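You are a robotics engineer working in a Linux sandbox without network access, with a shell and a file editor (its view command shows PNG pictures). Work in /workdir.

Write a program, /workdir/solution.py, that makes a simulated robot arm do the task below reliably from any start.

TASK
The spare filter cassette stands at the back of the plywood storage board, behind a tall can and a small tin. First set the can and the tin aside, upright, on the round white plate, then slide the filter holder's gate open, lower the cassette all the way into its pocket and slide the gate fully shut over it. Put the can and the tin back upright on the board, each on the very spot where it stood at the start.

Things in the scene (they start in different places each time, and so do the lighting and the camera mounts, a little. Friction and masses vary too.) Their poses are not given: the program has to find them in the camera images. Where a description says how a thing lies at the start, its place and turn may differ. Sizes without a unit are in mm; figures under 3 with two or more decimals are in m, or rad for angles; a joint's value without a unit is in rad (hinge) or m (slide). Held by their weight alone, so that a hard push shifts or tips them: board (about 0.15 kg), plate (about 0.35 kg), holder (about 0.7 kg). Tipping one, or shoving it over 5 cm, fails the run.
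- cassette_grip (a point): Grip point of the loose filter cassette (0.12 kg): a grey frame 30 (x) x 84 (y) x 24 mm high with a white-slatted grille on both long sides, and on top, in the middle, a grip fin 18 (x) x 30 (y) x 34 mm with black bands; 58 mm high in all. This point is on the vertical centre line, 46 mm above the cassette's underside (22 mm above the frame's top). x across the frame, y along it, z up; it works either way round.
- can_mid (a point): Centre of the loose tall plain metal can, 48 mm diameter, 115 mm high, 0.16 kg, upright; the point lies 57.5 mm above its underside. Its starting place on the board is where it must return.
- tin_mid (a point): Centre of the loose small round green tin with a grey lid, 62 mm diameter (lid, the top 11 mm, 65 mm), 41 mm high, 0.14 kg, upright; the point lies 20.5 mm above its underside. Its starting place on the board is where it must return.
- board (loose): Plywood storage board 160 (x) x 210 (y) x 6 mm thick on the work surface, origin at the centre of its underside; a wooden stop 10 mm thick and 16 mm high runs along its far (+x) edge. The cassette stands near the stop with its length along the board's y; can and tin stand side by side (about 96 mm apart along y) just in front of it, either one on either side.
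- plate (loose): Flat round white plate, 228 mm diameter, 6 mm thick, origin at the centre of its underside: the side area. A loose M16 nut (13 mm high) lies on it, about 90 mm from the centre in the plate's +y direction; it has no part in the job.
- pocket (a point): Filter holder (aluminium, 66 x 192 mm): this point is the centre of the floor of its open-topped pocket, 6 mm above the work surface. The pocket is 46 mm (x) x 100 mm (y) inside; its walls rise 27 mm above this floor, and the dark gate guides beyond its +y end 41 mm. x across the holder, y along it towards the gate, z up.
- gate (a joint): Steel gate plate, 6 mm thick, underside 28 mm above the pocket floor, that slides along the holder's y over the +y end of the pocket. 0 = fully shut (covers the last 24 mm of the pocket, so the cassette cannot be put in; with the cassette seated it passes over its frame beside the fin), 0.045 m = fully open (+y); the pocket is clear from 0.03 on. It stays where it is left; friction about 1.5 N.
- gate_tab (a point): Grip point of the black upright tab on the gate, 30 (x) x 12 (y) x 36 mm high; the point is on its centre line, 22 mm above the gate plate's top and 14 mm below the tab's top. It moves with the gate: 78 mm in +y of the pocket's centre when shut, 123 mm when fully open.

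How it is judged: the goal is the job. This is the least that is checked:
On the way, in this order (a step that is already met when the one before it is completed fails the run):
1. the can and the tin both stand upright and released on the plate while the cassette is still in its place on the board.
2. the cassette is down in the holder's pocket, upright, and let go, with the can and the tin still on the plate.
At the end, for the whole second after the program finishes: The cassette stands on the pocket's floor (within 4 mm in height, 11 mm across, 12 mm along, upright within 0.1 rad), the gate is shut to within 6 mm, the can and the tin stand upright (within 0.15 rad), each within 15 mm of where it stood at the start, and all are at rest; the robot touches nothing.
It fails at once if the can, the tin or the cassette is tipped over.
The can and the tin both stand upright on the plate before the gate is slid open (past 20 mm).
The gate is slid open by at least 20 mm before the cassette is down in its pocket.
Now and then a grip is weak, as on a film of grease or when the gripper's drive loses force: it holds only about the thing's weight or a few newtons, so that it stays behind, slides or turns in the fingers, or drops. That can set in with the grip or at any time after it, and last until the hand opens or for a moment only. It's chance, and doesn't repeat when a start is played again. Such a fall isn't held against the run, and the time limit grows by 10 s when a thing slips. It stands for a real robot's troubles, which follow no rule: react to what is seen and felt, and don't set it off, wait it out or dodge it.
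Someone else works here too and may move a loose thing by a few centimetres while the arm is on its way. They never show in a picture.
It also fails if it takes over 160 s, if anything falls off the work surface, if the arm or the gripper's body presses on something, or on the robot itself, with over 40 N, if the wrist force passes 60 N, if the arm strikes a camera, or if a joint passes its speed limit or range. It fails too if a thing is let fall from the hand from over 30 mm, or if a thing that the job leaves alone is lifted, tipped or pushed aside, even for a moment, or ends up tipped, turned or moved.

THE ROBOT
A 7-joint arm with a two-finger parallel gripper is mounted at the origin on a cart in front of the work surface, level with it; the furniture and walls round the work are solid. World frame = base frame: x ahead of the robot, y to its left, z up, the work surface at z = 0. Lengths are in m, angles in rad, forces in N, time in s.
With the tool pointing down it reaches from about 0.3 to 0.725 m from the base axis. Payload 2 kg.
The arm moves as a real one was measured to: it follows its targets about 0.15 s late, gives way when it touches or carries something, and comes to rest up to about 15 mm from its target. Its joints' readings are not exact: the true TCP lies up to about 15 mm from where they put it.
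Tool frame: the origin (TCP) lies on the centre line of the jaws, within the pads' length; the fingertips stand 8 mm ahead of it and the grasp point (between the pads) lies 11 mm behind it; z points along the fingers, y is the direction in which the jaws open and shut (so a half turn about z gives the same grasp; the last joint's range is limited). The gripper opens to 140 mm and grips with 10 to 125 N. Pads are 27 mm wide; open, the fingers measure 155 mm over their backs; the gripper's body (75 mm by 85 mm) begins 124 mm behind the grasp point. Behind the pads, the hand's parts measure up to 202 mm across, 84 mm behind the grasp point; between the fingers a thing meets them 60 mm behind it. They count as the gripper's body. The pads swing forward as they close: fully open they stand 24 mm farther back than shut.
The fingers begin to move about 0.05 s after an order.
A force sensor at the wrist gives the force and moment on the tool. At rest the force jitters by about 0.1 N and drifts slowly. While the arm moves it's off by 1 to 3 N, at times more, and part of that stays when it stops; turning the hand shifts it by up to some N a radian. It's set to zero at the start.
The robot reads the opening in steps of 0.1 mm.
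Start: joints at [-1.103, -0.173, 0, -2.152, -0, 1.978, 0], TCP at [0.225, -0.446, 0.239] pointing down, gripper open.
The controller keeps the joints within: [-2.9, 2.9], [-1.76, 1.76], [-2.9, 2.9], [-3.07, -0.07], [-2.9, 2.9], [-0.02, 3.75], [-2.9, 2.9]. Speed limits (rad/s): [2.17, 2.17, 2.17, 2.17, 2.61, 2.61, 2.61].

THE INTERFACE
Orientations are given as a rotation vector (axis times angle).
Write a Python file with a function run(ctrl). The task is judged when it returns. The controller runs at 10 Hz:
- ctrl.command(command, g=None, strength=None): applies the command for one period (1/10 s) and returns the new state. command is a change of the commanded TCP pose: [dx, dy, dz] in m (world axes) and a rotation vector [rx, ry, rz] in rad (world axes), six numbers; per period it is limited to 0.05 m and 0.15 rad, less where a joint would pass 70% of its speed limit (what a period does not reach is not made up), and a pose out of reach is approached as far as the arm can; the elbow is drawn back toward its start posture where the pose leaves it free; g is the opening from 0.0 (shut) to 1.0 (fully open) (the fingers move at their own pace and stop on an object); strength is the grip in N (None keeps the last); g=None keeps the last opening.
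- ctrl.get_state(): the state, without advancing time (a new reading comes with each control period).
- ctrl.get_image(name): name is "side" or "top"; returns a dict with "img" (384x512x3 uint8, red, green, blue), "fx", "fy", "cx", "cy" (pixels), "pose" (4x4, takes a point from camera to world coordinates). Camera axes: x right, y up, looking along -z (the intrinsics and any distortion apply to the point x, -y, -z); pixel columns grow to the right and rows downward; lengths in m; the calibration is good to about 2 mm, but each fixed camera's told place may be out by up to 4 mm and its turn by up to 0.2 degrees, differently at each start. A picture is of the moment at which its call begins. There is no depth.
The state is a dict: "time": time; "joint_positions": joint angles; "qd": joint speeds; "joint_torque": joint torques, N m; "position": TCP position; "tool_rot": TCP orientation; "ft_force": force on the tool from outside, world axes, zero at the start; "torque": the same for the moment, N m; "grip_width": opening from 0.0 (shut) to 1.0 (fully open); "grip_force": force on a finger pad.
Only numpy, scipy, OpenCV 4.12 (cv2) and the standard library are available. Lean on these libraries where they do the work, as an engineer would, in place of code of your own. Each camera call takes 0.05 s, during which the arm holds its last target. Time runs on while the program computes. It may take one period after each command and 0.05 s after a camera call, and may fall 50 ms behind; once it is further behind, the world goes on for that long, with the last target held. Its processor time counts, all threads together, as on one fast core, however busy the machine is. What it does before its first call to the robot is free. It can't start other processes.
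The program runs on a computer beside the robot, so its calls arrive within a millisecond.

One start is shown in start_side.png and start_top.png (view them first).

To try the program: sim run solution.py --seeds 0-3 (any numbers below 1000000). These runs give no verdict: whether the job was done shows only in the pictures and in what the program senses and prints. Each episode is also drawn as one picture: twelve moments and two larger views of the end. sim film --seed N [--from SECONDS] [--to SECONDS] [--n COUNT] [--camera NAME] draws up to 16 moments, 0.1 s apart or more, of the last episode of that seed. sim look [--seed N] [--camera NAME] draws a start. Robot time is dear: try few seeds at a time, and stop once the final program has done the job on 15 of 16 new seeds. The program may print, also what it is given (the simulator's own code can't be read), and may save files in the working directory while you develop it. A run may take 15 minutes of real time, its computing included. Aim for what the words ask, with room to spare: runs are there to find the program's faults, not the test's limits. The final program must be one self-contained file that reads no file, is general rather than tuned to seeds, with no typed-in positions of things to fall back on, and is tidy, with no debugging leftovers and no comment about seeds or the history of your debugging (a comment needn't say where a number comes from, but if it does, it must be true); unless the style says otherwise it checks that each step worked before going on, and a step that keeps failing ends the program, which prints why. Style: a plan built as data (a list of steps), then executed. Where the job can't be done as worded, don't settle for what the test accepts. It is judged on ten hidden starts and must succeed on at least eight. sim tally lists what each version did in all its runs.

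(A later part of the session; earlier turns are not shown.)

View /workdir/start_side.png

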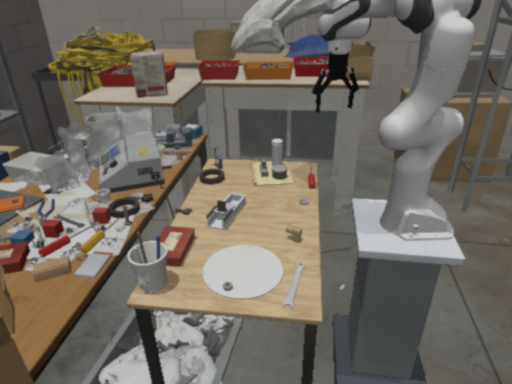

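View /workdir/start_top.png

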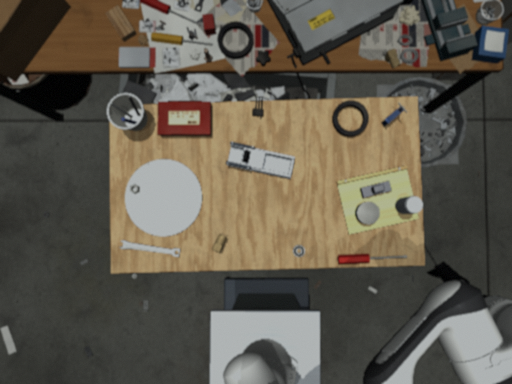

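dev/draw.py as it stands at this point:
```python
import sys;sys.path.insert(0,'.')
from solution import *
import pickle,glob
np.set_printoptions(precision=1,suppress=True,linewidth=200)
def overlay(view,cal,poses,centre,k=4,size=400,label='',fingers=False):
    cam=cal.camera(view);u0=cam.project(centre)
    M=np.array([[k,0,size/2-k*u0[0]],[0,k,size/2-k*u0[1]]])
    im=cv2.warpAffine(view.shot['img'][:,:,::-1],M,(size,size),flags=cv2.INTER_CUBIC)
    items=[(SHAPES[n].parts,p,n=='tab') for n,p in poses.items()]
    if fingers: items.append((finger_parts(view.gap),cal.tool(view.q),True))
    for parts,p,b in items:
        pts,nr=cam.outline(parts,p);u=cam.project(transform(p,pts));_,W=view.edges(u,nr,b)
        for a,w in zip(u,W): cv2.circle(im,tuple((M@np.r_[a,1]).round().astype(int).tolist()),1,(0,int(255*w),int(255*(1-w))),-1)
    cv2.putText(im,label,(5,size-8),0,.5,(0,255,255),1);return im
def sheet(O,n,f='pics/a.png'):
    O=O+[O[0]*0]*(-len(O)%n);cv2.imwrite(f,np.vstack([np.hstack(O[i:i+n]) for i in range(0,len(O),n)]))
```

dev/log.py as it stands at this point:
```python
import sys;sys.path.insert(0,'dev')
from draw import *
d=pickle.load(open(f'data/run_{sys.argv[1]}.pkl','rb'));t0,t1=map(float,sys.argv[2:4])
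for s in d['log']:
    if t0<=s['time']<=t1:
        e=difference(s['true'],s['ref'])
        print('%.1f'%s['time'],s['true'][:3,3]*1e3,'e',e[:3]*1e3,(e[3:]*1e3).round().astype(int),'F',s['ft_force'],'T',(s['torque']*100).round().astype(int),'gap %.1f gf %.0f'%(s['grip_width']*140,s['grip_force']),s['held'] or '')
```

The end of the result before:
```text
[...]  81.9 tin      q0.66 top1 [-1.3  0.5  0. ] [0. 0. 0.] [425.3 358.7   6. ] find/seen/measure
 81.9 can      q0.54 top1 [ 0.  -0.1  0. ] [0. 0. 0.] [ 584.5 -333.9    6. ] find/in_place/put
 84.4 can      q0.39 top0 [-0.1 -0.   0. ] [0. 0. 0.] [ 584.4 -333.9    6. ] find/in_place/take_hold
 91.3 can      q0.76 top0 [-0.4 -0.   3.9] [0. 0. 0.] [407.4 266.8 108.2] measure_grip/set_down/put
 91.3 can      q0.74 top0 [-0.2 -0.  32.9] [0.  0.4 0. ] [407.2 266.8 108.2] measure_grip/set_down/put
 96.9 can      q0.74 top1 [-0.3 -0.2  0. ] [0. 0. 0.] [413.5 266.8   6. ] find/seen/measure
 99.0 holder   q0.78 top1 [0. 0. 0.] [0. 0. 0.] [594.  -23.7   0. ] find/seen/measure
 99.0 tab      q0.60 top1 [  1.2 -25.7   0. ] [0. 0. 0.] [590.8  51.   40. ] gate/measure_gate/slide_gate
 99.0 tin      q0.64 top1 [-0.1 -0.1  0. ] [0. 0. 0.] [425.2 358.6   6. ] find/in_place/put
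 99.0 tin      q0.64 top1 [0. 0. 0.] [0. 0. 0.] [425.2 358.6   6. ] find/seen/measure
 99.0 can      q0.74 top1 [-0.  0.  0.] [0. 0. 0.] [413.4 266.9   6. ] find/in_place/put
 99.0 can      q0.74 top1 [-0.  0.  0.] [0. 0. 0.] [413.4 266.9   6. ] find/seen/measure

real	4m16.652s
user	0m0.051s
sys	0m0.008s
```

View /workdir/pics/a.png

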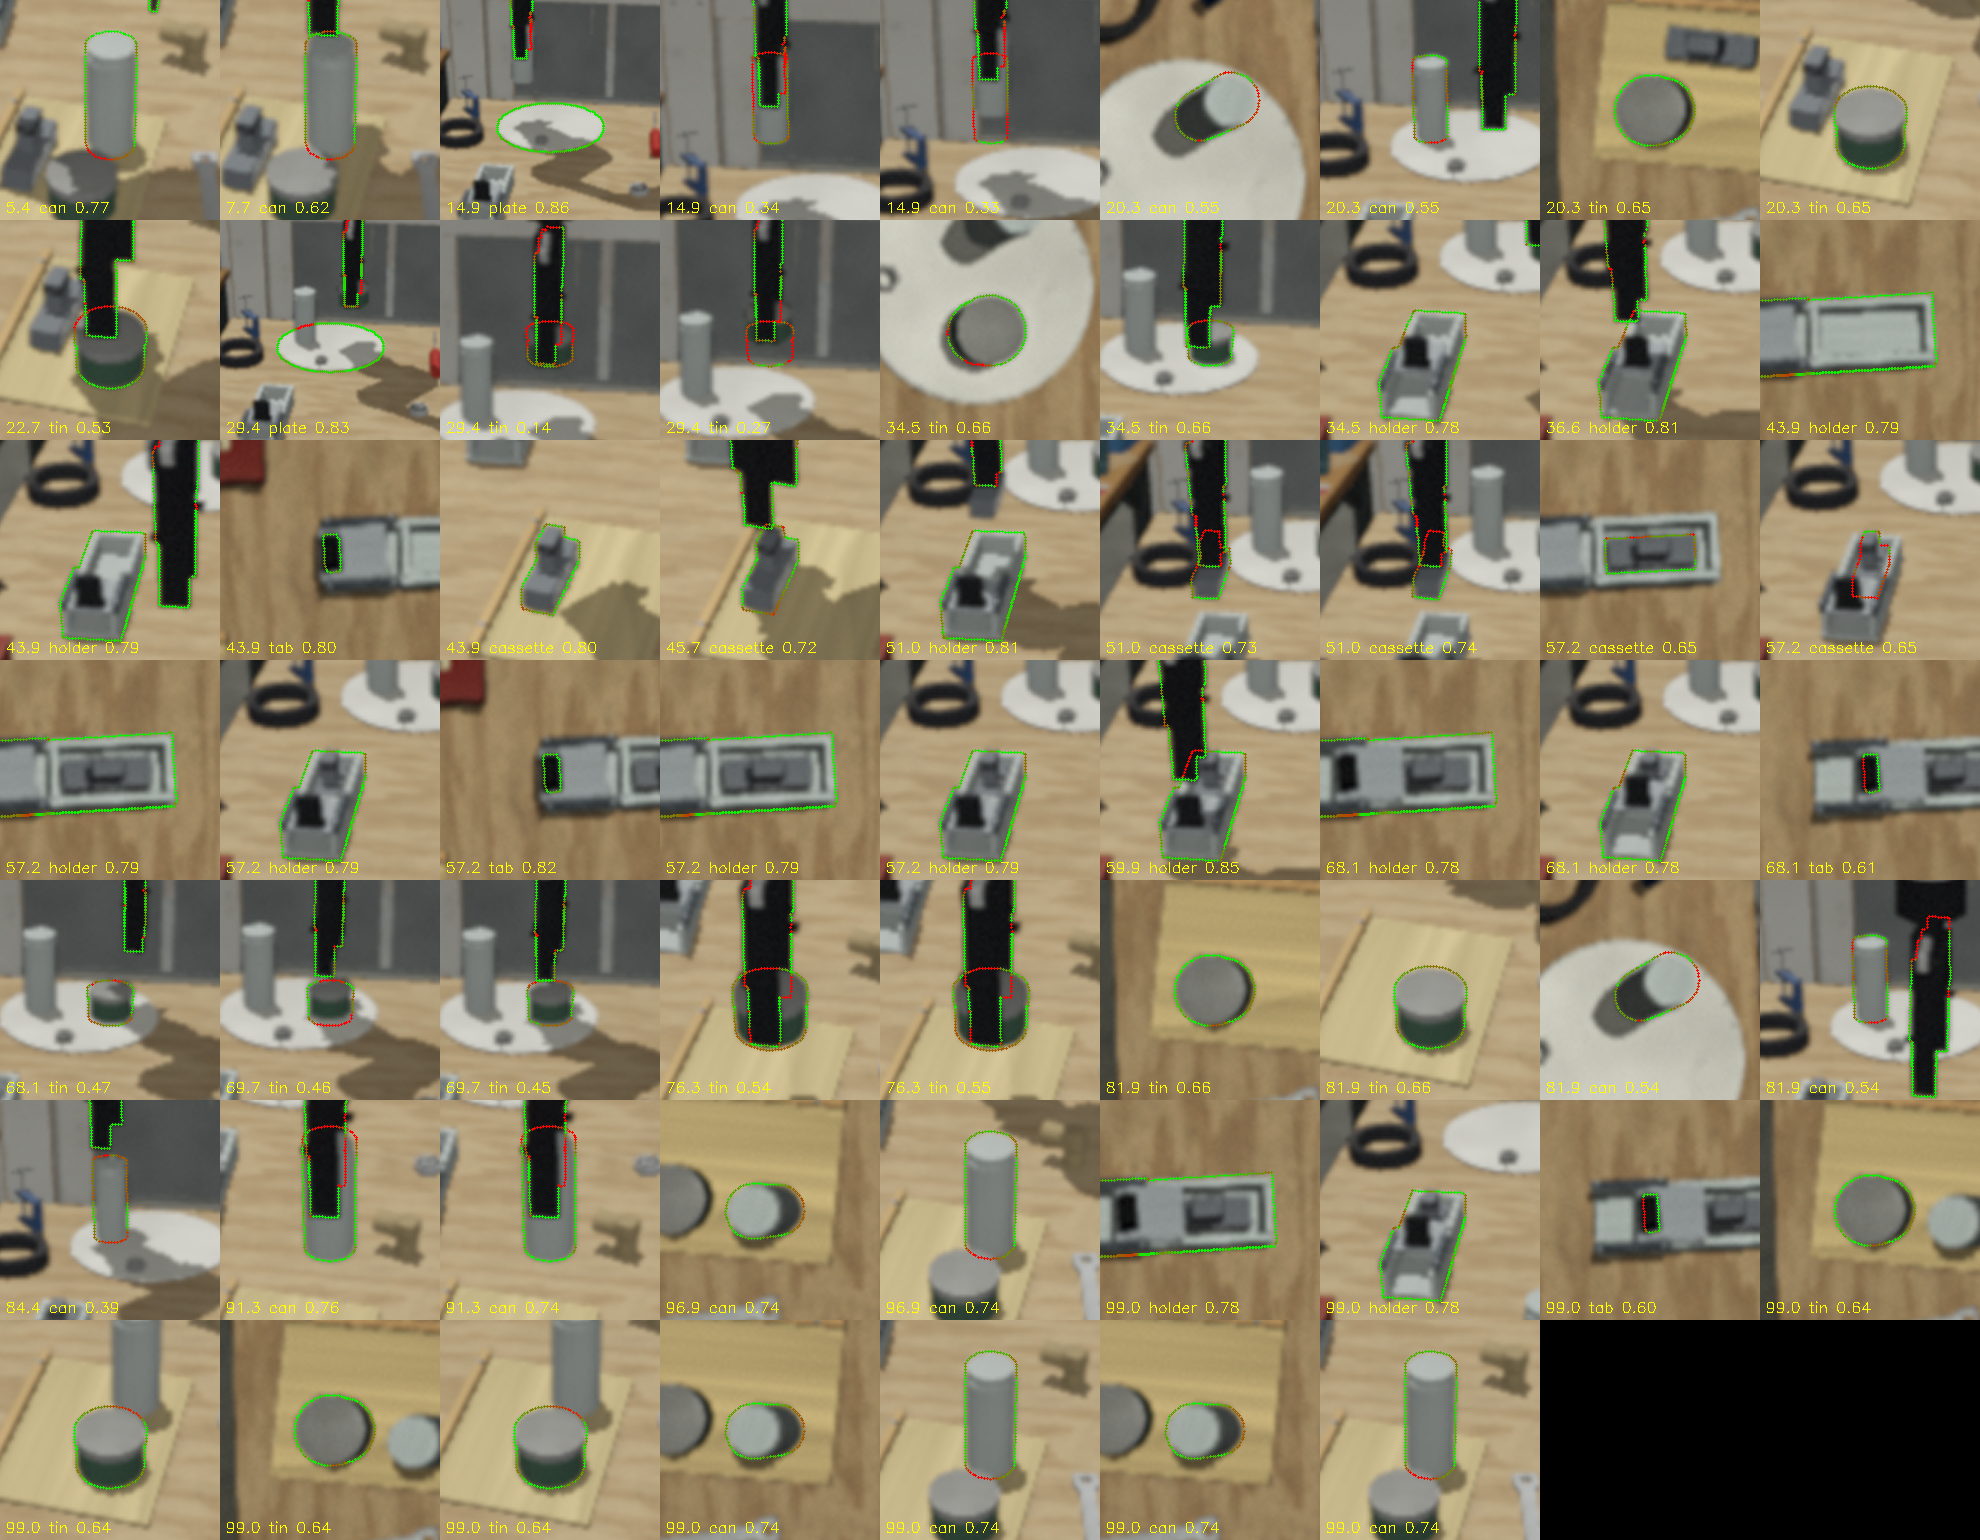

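```bash
cd /workdir; cat > dev/t11.py <<'E'
import sys;sys.path.insert(0,'dev')
from draw import *
A=[];B=[]
for f in sorted(glob.glob('data/start_*.pkl')):
    d=pickle.load(open(f,'rb'));top,side=[View(n,d[n][0],d['state']) for n in('top','side')]
    cal=Calibration();sc=Scene(cal);h=sc.find([top],'holder',sc.candidates(top,'holder',1)[0],.012).pose;sc.poses['holder']=h
    P=grid(np.arange(50,-50,-.25)*MM,np.arange(150,-80,-.25)*MM,[.033]).reshape(400,-1,3)
    im=sample(top.image,cal.camera(top).project(transform(h,P)))[...,::-1]
    (A if abs(h[1,3])<.15 else B).append(im);print(h[:2,3]*1e3,'%.1f'%(sc.gate([top])*1e3))
O=[]
for X in(A,B):
    im=np.mean(X,0).astype(np.uint8)
    for y in(132,84,72,26,-50,-60): cv2.line(im,((150-y)*4,0),((150-y)*4,400),(0,0,255))
    for x in(-33,-23,23,33): cv2.line(im,(0,(50-x)*4),(999,(50-x)*4),(0,0,255))
    O.append(im)
cv2.imwrite('pics/a.png',cv2.resize(np.vstack(O),None,fx=1.6,fy=1.6))
E
python3 dev/t11.py;python3 dev/log.py 45e1fb 36.5 42.5|cut -c1-130; python3 dev/log.py 45e1fb 51 55.5|cut -c1-130;python3 dev/log.py 45e1fb 62 66|cut -c1-130
```

View /workdir/pics/a.png

```text
[408.6 294.8] 2.7
[508.9 223. ] -1.6
[583.4 -20.3] -0.9
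[450.2 252.8] -1.3
[590.2 -22.8] -0.5
[522.7 255.7] 2.8
[584.5 -23.9] 1.9
[507.9 267.1] 2.1
[546.6  22.9] 2.4
[562.2 -24.7] -1.8
[525.9  52.5] 2.1
[ 572.1 -130. ] -0.3
[564.5 -27. ] -1.3
[ 478.  -314.1] 3.0
[ 515.8 -126.8] 6.5
[ 449.2 -333.1] 5.3
36.5 [592.7  55.7 117.4] e [ 5.2  1.1 -1.8] [ 7 -9  3] F [0.4 0.7 0.1] T [-6  1  2] gap 44.1 gf 0 
36.6 [592.6  55.4 117.7] e [ 5.1  0.8 -1.4] [ 5 -9  3] F [0.1 0.7 0.2] T [-4  0  1] gap 44.1 gf 0 
37.0 [592.   54.7 118. ] e [-0.6 -0.6  0.3] [-3  1  0] F [0.3 0.4 0.5] T [-3  1  1] gap 44.1 gf 0 
37.1 [592.   54.1 117.9] e [-0.4 -1.2  2. ] [-3  1 -1] F [0.5 0.6 1. ] T [-4 -2  0] gap 44.1 gf 0 
37.2 [591.1  53.2 115.8] e [-0.9 -2.   4.8] [-4  4 -2] F [0.7 1.1 1.3] T [-5 -5  1] gap 44.1 gf 0 
37.3 [587.8  52.8 109.5] e [-3.7 -2.3  5.7] [-4 14 -2] F [0.  0.8 1.7] T [-5 -2  2] gap 44.1 gf 0 
37.4 [585.   53.1 100.2] e [-5.7 -2.   5.3] [-3 23 -1] F [0.2 2.5 0.4] T [-4  0  1] gap 44.1 gf 0 
37.5 [585.3  53.8  90. ] e [-4.8 -1.1  4.6] [-1 23  1] F [0.7 0.7 0.7] T [-4 -3  1] gap 44.1 gf 0 
37.6 [586.8  54.5  80.4] e [-2.5 -0.3  4.5] [ 1 19  1] F [1.2 0.8 0.1] T [-3 -8  2] gap 44.1 gf 0 
37.7 [587.4  54.9  71.8] e [-1.2  0.1  4.7] [ 2 16  2] F [0.9 1.3 0.4] T [-3 -9  1] gap 44.1 gf 0 
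37.8 [586.4  55.   64.4] e [-1.7  0.3  4.6] [ 2 15  1] F [ 0.9  0.9 -0.7] T [-4 -5  2] gap 44.1 gf 0 
37.9 [584.7  54.9  58.5] e [-3.   0.3  3.6] [ 2 13  1] F [0.2 0.2 0.2] T [-4 -2  1] gap 44.1 gf 0 
38.0 [584.   54.8  55. ] e [-3.5  0.2  1.9] [ 2 11  1] F [-0.   1.1 -0.1] T [-4  0  1] gap 44.1 gf 0 
38.1 [584.8  54.8  54.1] e [-2.7  0.2  1. ] [1 8 1] F [0.1 0.9 0.1] T [-4 -5  0] gap 44.1 gf 0 
38.2 [585.8  54.6  54.3] e [-1.8  0.   1.1] [0 5 1] F [0.  0.8 0.7] T [-3 -3  1] gap 44.1 gf 0 
38.3 [586.   54.4  54.3] e [-1.5 -0.2  1.2] [-1  5  1] F [1.1 0.6 0.4] T [-3 -3  1] gap 44.1 gf 0 
38.4 [585.9  54.1  54.1] e [-1.6 -0.5  1. ] [-1  5  1] F [0.6 0.5 0.8] T [-3 -2  1] gap 34.1 gf 0 
38.5 [585.8  53.8  53.8] e [-1.8 -0.8  0.7] [-2  5  1] F [0.7 0.4 0.3] T [-4 -2  0] gap 21.5 gf 0 
38.6 [585.8  53.6  53.7] e [-1.7 -1.   0.5] [-3  4  1] F [0.7 0.8 0.4] T [-3 -2  1] gap 16.3 gf 0 
38.7 [586.1  53.9  53.7] e [-1.5 -0.7  0.6] [-4  3  1] F [0.1 1.7 1.1] T [23 12 -1] gap 12.2 gf 1 
38.8 [586.3  53.9  53.8] e [-1.2 -0.7  0.7] [-4  3  1] F [-0.1  1.5  3.1] T [17 20  8] gap 11.0 gf 26 
38.9 [586.3  53.8  53.8] e [-1.2 -0.8  0.6] [-5  2  1] F [-0.1  0.8  2.6] T [20 26  5] gap 11.0 gf 26 
39.0 [586.3  53.8  53.8] e [-1.2 -0.8  0.6] [-5  2  1] F [-0.6  1.2  3.1] T [23 33  5] gap 11.0 gf 26 
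39.1 [586.3  53.8  53.7] e [-1.2 -0.8  0.6] [-6  2  1] F [-0.8  1.2  4.3] T [32 41  4] gap 11.0 gf 26 
39.2 [586.3  53.8  53.7] e [-1.2 -0.8  0.6] [-6  2  2] F [-0.7  1.7  4.9] T [41 47  2] gap 11.0 gf 26 
39.3 [586.3  53.8  53.6] e [-1.3 -0.8  0.5] [-7  2  2] F [-1.6  1.6  7.6] T [47 73  2] gap 11.0 gf 26 
39.4 [586.2  53.8  53.6] e [-1.3 -0.8  0.4] [-7  2  2] F [-1.8  1.8 10.3] T [52 96 -1] gap 11.0 gf 27 
39.5 [586.2  53.8  53.5] e [-1.3 -0.8  0.4] [-8  2  2] F [-2.3  1.6 11.3] T [ 47 107  -2] gap 11.0 gf 27 
39.6 [586.2  53.9  53.5] e [-1.2 -3.1  0.3] [-8  2  3] F [-2.5  0.2 11.9] T [ -1 104  -4] gap 11.0 gf 27 
39.7 [586.2  54.   53.5] e [-1.2 -5.3  0.3] [-9  2  3] F [-2.5 -0.9 12.8] T [-29 105  -5] gap 11.0 gf 27 
39.8 [586.1  55.2  53.5] e [-1.2 -6.5  0.3] [-9  2  3] F [-1.9 -1.  12.7] T [-30  89  -6] gap 11.0 gf 27 
39.9 [586.   57.8  53.5] e [-1.1 -6.3  0.4] [-9  2  3] F [-1.7 -1.6 10.6] T [-28  67  -7] gap 11.0 gf 27 
40.0 [586.   61.1  53.6] e [-1.1 -5.4  0.4] [-9  1  4] F [-0.1 -1.7  8.4] T [-25  37  -3] gap 11.0 gf 26 
40.1 [585.8  64.2  53.6] e [-1.2 -4.7  0.4] [-9  0  5] F [-0.  -1.3  7.3] T [-23  24  -2] gap 11.0 gf 26 
40.2 [585.7  66.8  53.6] e [-1.2 -4.5  0.4] [-9  0  5] F [ 0.4 -0.4  8.5] T [-25  21  -1] gap 11.0 gf 26 
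40.3 [585.6  69.1  53.5] e [-1.3 -4.5  0.4] [-9  0  5] F [ 1.1 -1.2  9.7] T [-28  18   0] gap 11.0 gf 27 
40.4 [585.4  71.6  53.5] e [-1.3 -4.5  0.3] [-8 -1  4] F [ 1.3 -1.1 11.2] T [-33   8   0] gap 11.0 gf 27 
40.5 [585.3  74.1  53.4] e [-1.4 -4.3  0.3] [-7 -1  4] F [ 1.4 -1.2 11.3] T [-35  -6   1] gap 11.0 gf 27 
40.6 [585.2  76.7  53.4] e [-1.4 -4.1  0.3] [-7 -2  4] F [ 1.9 -1.2 10.6] T [-39 -24   2] gap 11.0 gf 27 
40.7 [585.1  79.3  53.4] e [-1.4 -3.9  0.3] [-7 -2  4] F [ 2.  -1.4 11.2] T [-42 -33   2] gap 11.0 gf 27 
40.8 [585.   81.9  53.4] e [-1.4 -3.7  0.2] [-6 -2  4] F [ 1.8 -0.6 12.1] T [-46 -18   4] gap 11.0 gf 27 
40.9 [585.   84.5  53.4] e [-1.3 -3.5  0.2] [-5 -2  4] F [ 1.4 -0.6 12.4] T [-49 -14   4] gap 11.0 gf 27 
41.0 [584.9  87.2  53.4] e [-1.3 -3.2  0.2] [-5 -2  4] F [ 2.1 -0.8 12.6] T [-49 -13   4] gap 11.0 gf 27 
41.1 [584.9  89.7  53.4] e [-1.3 -3.   0.3] [-4 -3  4] F [ 1.4 -0.7 11.8] T [-52  -9   5] gap 11.0 gf 27 
41.2 [584.8  92.3  53.4] e [-1.3 -2.9  0.3] [-4 -3  3] F [ 1.8 -1.3 11. ] T [-55  -5   6] gap 11.0 gf 27 
41.3 [584.8  94.8  53.4] e [-1.2 -2.7  0.3] [-3 -3  3] F [ 1.6 -1.  11.5] T [-57   2   7] gap 11.0 gf 27 
41.4 [584.7  97.3  53.4] e [-1.2 -2.6  0.3] [-3 -3  3] F [ 0.8 -1.1 12.4] T [-58   9   6] gap 11.0 gf 27 
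41.5 [584.7  98.8  53.4] e [-1.1 -3.5  0.3] [-3 -4  2] F [ 0.2 -3.4 12.3] T [-132   18    7] gap 11.0 gf 27 
41.6 [584.   99.8  52.3] e [-0.7  1.  -1.2] [ 1  2 -2] F [-0.1 -0.9  1.8] T [-13   1  -1] gap 20.9 gf 0 
41.7 [581.9 102.2  48.8] e [-2.8  3.4 -4.7] [ 1  8 -1] F [ 0.1  1.4 -0.9] T [4 0 2] gap 43.2 gf 0 
41.8 [583.  101.7  49.5] e [-1.7  2.9 -3.9] [ 1  6 -1] F [-0.   1.1 -0.1] T [-2  3  1] gap 44.1 gf 0 
41.9 [587.8 100.8  53.9] e [ 3.1  2.  -4.8] [ 2 -3 -4] F [ 0.5 -0.3 -0.7] T [-6  6  1] gap 44.1 gf 0 
42.0 [593.4 100.5  64.6] e [ 8.8  1.7 -7.2] [  3 -16  -5] F [1.2 0.5 0. ] T [-4 -6  1] gap 44.1 gf 0 
42.1 [593.8 100.1  79.7] e [ 9.1  1.3 -9.3] [  2 -19  -6] F [-0.4 -0.5  0.8] T [-3 -3  1] gap 44.1 gf 0 
42.2 [589.9  99.5  96.5] e [ 5.2  0.6 -9.6] [  0 -16  -7] F [0.4 0.6 1. ] T [-3  4  1] gap 44.1 gf 0 
42.3 [585.6  98.9 112.3] e [ 0.9  0.  -6.9] [ -1 -13  -8] F [1.5 0.5 2.3] T [-4  8  1] gap 44.1 gf 0 
42.4 [583.7  98.7 123.3] e [-1.  -0.1 -1.1] [ -1 -12  -8] F [0.2 0.4 2.2] T [-6  2  1] gap 44.1 gf 0 
42.5 [582.  100.4 125.8] e [-0.1 -2.5 -0.1] [-1 -7 -7] F [ 1.6 -1.  -0.1] T [-13  -8   1] gap 44.1 gf 0 
51.3 [589.7 -21.1 144.5] e [-1.6  0.3 -1.6] [-6  5 -2] F [ 0.2  0.8 -0.4] T [-2 -3  1] gap 28.3 gf 40 cassette
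51.4 [589.7 -20.8 144.5] e [-1.5  0.5  0.2] [-5  5 -2] F [ 0.2  0.6 -0.3] T [-1 -1  1] gap 28.3 gf 40 cassette
51.5 [589.4 -20.8 143.4] e [-1.6  0.5  4.1] [-5  6 -2] F [ 0.8 -0.1  0.3] T [-1  0  1] gap 28.3 gf 40 cassette
51.6 [589.4 -21.2 138.5] e [-1.4  0.2  6.6] [-5  8 -2] F [0.8 0.4 0.9] T [-1 -6  1] gap 28.3 gf 40 cassette
51.7 [589.1 -21.7 128.9] e [-1.3 -0.3  5.8] [-6 10 -1] F [0.1 0.9 0.1] T [-2 -5  1] gap 28.3 gf 40 cassette
51.8 [588.6 -22.2 116.6] e [-1.4 -0.8  3.3] [-7 12 -1] F [0.5 0.5 0.6] T [-2 -5  2] gap 28.3 gf 40 cassette
51.9 [588.3 -22.4 105.4] e [-1.3 -0.9  1.9] [-7 12 -1] F [-0.4  0.4 -1.3] T [-1 -3  1] gap 28.3 gf 40 cassette
52.0 [588.5 -22.3  97.7] e [-0.7 -0.9  3.1] [-6 10  0] F [-0.2  0.6 -0.4] T [-2 -4  2] gap 28.3 gf 40 cassette
52.1 [588.6 -22.1  92.6] e [-0.3 -0.7  5.4] [-5  7  0] F [ 0.2  0.2 -0.8] T [-2 -5  1] gap 28.3 gf 40 cassette
52.2 [588.2 -21.8  88.1] e [-0.6 -0.4  5.8] [-3  5  0] F [ 0.3  0.3 -0.3] T [-2 -3  0] gap 28.3 gf 40 cassette
52.3 [587.4 -21.6  83.2] e [-1.3 -0.2  2.9] [-3  4  0] F [ 0.2  0.7 -0.8] T [-2  1  1] gap 28.3 gf 40 cassette
52.4 [587.2 -21.5  79.6] e [-1.5 -0.  -0.8] [-2  4  0] F [-0.3  1.1 -0.8] T [-4  1  2] gap 28.3 gf 40 cassette
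52.5 [587.9 -21.3  78.5] e [-0.8  0.2 -1.9] [-1  2  1] F [ 0.5  0.6 -0.7] T [-4 -3  1] gap 28.3 gf 40 cassette
52.6 [588.5 -21.1  78.6] e [-0.1  0.3 -1.7] [-1  0  0] F [ 0.1 -0.   0. ] T [-3  0  1] gap 28.3 gf 40 cassette
52.7 [588.8 -21.1  78.8] e [ 0.2  0.4 -1.6] [0 0 0] F [ 0.3  0.8 -0.1] T [-3 -1  1] gap 28.3 gf 40 cassette
52.8 [588.8 -20.9  78.8] e [0.2 0.5 0.8] [1 0 0] F [ 0.5  0.6 -0.3] T [-3 -2  1] gap 28.3 gf 40 cassette
52.9 [588.7 -20.7  78.6] e [0.  0.8 3. ] [2 0 0] F [ 0.5  0.7 -0.2] T [-4 -3  1] gap 28.3 gf 40 cassette
53.0 [587.9 -20.5  77.4] e [-0.8  1.   4.2] [3 1 0] F [ 0.   1.1 -0.2] T [-4 -2  0] gap 28.3 gf 40 cassette
53.1 [587.2 -20.4  74.3] e [-1.4  1.1  3.5] [3 2 0] F [ 0.1  1.3 -0. ] T [-4  0  1] gap 28.3 gf 40 cassette
53.2 [587.2 -20.4  69.9] e [-1.5  1.1  1.5] [3 2 0] F [ 0.7  0.7 -1. ] T [-4  0  2] gap 28.3 gf 40 cassette
53.3 [587.9 -20.5  66.1] e [-0.8  1.   0.1] [3 2 0] F [ 0.3  0.4 -0.4] T [-5 -3  1] gap 28.3 gf 40 cassette
53.4 [588.5 -20.5  64. ] e [-0.2  1.   0.4] [3 1 0] F [-0.1  0.6 -0.6] T [-4 -3  2] gap 28.3 gf 40 cassette
53.5 [588.7 -20.4  63.5] e [0.1 1.  2.2] [4 0 0] F [ 0.2  0.9 -0.4] T [-4 -2  1] gap 28.3 gf 40 cassette
53.6 [588.6 -20.3  62.8] e [-0.   1.1  4. ] [4 0 0] F [ 0.3  0.7 -0.2] T [-4 -2  1] gap 28.3 gf 40 cassette
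53.7 [588.  -20.3  60.3] e [-0.7  1.2  3.8] [ 5  1 -1] F [0.2 1.1 0. ] T [-6 -1  1] gap 28.3 gf 40 cassette
53.8 [587.4 -20.3  56. ] e [-1.3  1.2  1.9] [ 5  1 -1] F [ 0.4  0.7 -0.7] T [-4  0  1] gap 28.3 gf 40 cassette
53.9 [587.6 -20.3  51.9] e [-1.1  1.2  0.2] [ 5  1 -1] F [ 0.5  0.4 -0.7] T [-5 -1  1] gap 28.3 gf 40 cassette
54.0 [588.2 -20.3  49.4] e [-0.5  1.2  0.1] [ 5  0 -1] F [ 0.1  0.5 -0.7] T [-5 -2  0] gap 28.3 gf 40 cassette
54.1 [588.6 -20.3  48.6] e [-0.   1.2  1.7] [ 5 -1 -1] F [ 0.2  0.7 -0.5] T [-5 -1  1] gap 28.3 gf 40 cassette
54.2 [588.8 -20.2  48.2] e [0.1 1.3 3.6] [ 5 -1 -1] F [0.  0.8 0.2] T [-4 -3  0] gap 28.3 gf 40 cassette
54.3 [588.5 -20.1  46.3] e [-0.1  1.3  4.1] [ 6 -1 -1] F [-2.3  3.3 15.1] T [45 78 -4] gap 28.3 gf 42 cassette
54.4 [589.  -20.   45.8] e [ 0.4  0.2 -0.5] [ 0 -2  0] F [0.6 0.5 1. ] T [-3  0  1] gap 38.2 gf 0 
54.5 [588.5 -20.   44.6] e [-0.   0.2 -1.7] [ 1 -1  0] F [0.3 0.6 0.2] T [-4  2  2] gap 61.1 gf 0 
54.6 [589.  -20.1  44.9] e [ 0.5  0.1 -1.4] [ 2 -2 -1] F [ 0.3  0.4 -0.1] T [-5  2  0] gap 62.0 gf 0 
54.7 [590.7 -20.   46.5] e [ 2.2  0.1 -4.7] [ 2 -5 -1] F [ 0.1  0.1 -0.8] T [-6  7  1] gap 62.0 gf 0 
54.8 [594.3 -19.7  53.9] e [ 5.8  0.4 -9.5] [  3 -13   0] F [ 0.6  0.  -0.9] T [-6  0  2] gap 62.0 gf 0 
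54.9 [596.5 -19.   68.7] e [  7.9   1.1 -10.6] [  5 -17   0] F [ 0.7 -0.8 -0.8] T [-7 -3  2] gap 62.0 gf 0 
55.0 [595.4 -18.2  87.2] e [ 6.8  1.9 -8. ] [  7 -16   1] F [0.6 0.7 1.5] T [-6 -2  1] gap 62.0 gf 0 
55.1 [591.7 -17.6 103.8] e [ 3.2  2.6 -3.6] [ 10 -14   1] F [0.7 0.5 2. ] T [-6  2  2] gap 62.0 gf 0 
55.2 [588.4 -17.2 113.3] e [-0.1  2.9  1. ] [ 12 -11   1] F [0.1 0.9 1.3] T [-1  9  2] gap 62.0 gf 0 
55.3 [587.6 -19.1 114. ] e [1.  5.9 1.7] [ 12 -10  -3] F [1.4 2.  1. ] T [ 5 -2  2] gap 62.0 gf 0 
55.4 [585.4 -27.2 112.3] e [ 4.5 11.2 -0.1] [12 -6 -7] F [0.  1.6 1.8] T [16  1  0] gap 62.0 gf 0 
62.0 [586.1  97.8  52.7] e [ 0.1 -0.2 -0.5] [-1  1  1] F [-0.4  0.9  3.2] T [ 9 31 -7] gap 11.2 gf 26 
62.1 [586.1  97.7  52.6] e [ 0.1 -0.2 -0.5] [-2  1  0] F [-1.2  0.9  2.7] T [11 39 -7] gap 11.2 gf 26 
62.2 [586.1  97.7  52.6] e [ 0.1 -0.2 -0.5] [-2  1  1] F [-1.2  1.4  4.2] T [18 49 -9] gap 11.2 gf 26 
62.3 [586.1  97.7  52.6] e [ 0.1 -0.3 -0.6] [-3  0  1] F [-1.4  1.4  4.5] T [ 26  55 -10] gap 11.2 gf 26 
62.4 [586.1  97.7  52.6] e [ 0.1 -0.3 -0.6] [-4  0  1] F [-1.3  1.4  5.2] T [ 34  62 -10] gap 11.2 gf 27 
62.5 [586.1  97.6  52.5] e [ 0.1 -0.3 -0.6] [-4  0  1] F [-1.5  1.7  6.5] T [ 43  71 -10] gap 11.2 gf 27 
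62.6 [586.   97.6  52.5] e [ 0.  -0.3 -0.7] [-5  0  1] F [-1.8  1.7  8.1] T [ 51  70 -11] gap 11.2 gf 27 
62.7 [586.   97.6  52.4] e [-0.  -0.3 -0.7] [-6  0  1] F [-1.9  1.9  9.9] T [ 58  87 -12] gap 11.2 gf 27 
62.8 [586.   97.5  52.4] e [-0.  -0.4 -0.8] [-6  0  1] F [-2.3  2.3 10.9] T [ 63 102 -13] gap 11.2 gf 27 
62.9 [586.1  96.5  52.4] e [ 0.   1.  -0.8] [-7  0  0] F [-4.5  2.2 13.7] T [ 66 164  -7] gap 11.2 gf 27 
63.0 [586.5  94.2  52.3] e [ 0.3  1.1 -0.8] [-8  0 -3] F [-4.3  2.2 13.2] T [ 73 155  -2] gap 11.2 gf 27 
63.1 [586.9  91.4  52.4] e [ 0.6  0.8 -0.7] [-9  0 -8] F [-2.9  2.4 11.6] T [ 83 138  -1] gap 11.2 gf 27 
63.2 [587.3  89.   52.4] e [ 0.9  0.8 -0.7] [-10   0 -12] F [-2.3  2.2 10.8] T [ 89 124   1] gap 11.2 gf 27 
63.3 [587.6  87.   52.5] e [ 1.1  1.1 -0.7] [-10  -1 -14] F [-3.2  2.1 10.5] T [ 86 129  -2] gap 11.2 gf 27 
63.4 [588.   84.8  52.5] e [ 1.4  1.4 -0.7] [ -9   0 -15] F [-2.6  2.1  9.3] T [ 83 113 -10] gap 11.2 gf 27 
63.5 [588.6  82.4  52.5] e [ 1.9  1.4 -0.7] [ -8  -1 -14] F [-2.6  2.2 10.2] T [ 79 111 -11] gap 11.2 gf 27 
63.6 [588.9  80.   52.4] e [ 2.1  1.4 -0.7] [ -8  -2 -13] F [-2.3  2.2 11.3] T [ 78 108 -11] gap 11.2 gf 27 
63.7 [589.1  77.7  52.4] e [ 2.1  1.5 -0.7] [ -8  -2 -12] F [-1.6  2.  11.6] T [ 77 103 -14] gap 11.2 gf 27 
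63.8 [589.1  75.3  52.4] e [ 2.1  1.6 -0.7] [ -7  -3 -10] F [-1.7  3.2 10.9] T [ 74  97 -14] gap 11.2 gf 27 
63.9 [589.2  72.9  52.4] e [ 2.1  1.6 -0.7] [-7 -3 -9] F [-1.4  2.3 10.9] T [ 73  94 -14] gap 11.2 gf 27 
64.0 [589.3  70.3  52.4] e [ 2.1  1.4 -0.7] [-6 -3 -9] F [-1.9  2.3 11.1] T [ 67  90 -15] gap 11.2 gf 27 
64.1 [589.4  67.8  52.4] e [ 2.   1.3 -0.7] [-6 -3 -8] F [-2.1  2.8 11.6] T [ 65  88 -16] gap 11.2 gf 27 
64.2 [589.4  65.3  52.4] e [ 2.   1.2 -0.7] [-5 -3 -7] F [-1.5  2.1 11.1] T [ 63  86 -16] gap 11.2 gf 27 
64.3 [589.5  62.9  52.4] e [ 2.   1.3 -0.7] [-5 -3 -6] F [-2.1  2.7 10.8] T [ 61  84 -17] gap 11.2 gf 27 
64.4 [589.6  60.6  52.4] e [ 1.9  1.3 -0.7] [-4 -3 -5] F [-1.3  2.3 11.3] T [ 60  82 -17] gap 11.2 gf 27 
64.5 [589.6  58.2  52.4] e [ 1.9  1.4 -0.7] [-4 -3 -5] F [-1.5  2.2 10.8] T [ 58  81 -17] gap 11.2 gf 27 
64.6 [589.7  55.8  52.4] e [ 1.9  1.4 -0.7] [-4 -3 -4] F [-0.8  2.3 11. ] T [ 56  79 -17] gap 11.2 gf 27 
64.7 [589.8  53.3  52.4] e [ 1.8  1.4 -0.7] [-3 -3 -4] F [-1.   2.7 11.2] T [ 55  77 -17] gap 11.2 gf 27 
64.8 [589.9  51.8  52.4] e [ 1.9  2.3 -0.7] [-2 -3 -3] F [-1.3  3.8 11.6] T [ 89  77 -10] gap 11.2 gf 27 
64.9 [589.9  51.8  52.4] e [ 1.9  2.3 -0.7] [ 0 -3 -2] F [-1.2  3.2 11.3] T [ 69  73 -17] gap 11.2 gf 27 
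65.0 [589.9  51.8  52.4] e [ 1.9  2.3 -0.7] [ 0 -3 -2] F [-1.   3.5 11.2] T [ 73  67 -17] gap 11.2 gf 27 
65.1 [589.3  51.2  51.5] e [-0.6 -0.6 -0.9] [0 0 1] F [0.7 1.3 0.3] T [ 2 -2  1] gap 21.1 gf 0 
65.2 [588.4  49.4  50.2] e [-1.5 -2.4 -2.2] [-1  1  2] F [-0.1  0.2 -0.1] T [-10   7   0] gap 43.2 gf 0 
65.3 [590.4  49.4  51.9] e [ 0.5 -2.4 -0.5] [-1 -3  2] F [0.7 0.8 0.3] T [-4  1  1] gap 44.1 gf 0 
65.4 [592.4  49.5  54.4] e [ 2.5 -2.2 -3.2] [-1 -8  2] F [ 0.5  0.3 -0.4] T [-7  0  0] gap 44.1 gf 0 
65.5 [593.7  49.6  61.2] e [ 3.8 -2.2 -9.6] [  0 -11   2] F [-0.2  1.3 -2.1] T [-5  3  2] gap 44.1 gf 0 
65.6 [594.5  49.6  75.3] e [  4.6  -2.2 -12.6] [ -1 -12   2] F [ 1.   1.5 -1.3] T [-4  1  1] gap 44.1 gf 0 
65.7 [594.1  49.4  94.8] e [  4.2  -2.4 -10.2] [ -1 -12   2] F [1.4 0.8 1.3] T [-2 -1  2] gap 44.1 gf 0 
65.8 [592.2  49.1 114. ] e [ 2.3 -2.7 -4.2] [ -1 -12   1] F [-0.6  1.3  2.2] T [-2  0  1] gap 44.1 gf 0 
65.9 [589.4  48.8 125.3] e [-0.5 -3.   1.9] [ -2 -11   1] F [ 0.3 -0.1  2.1] T [-6 13  1] gap 44.1 gf 0
```

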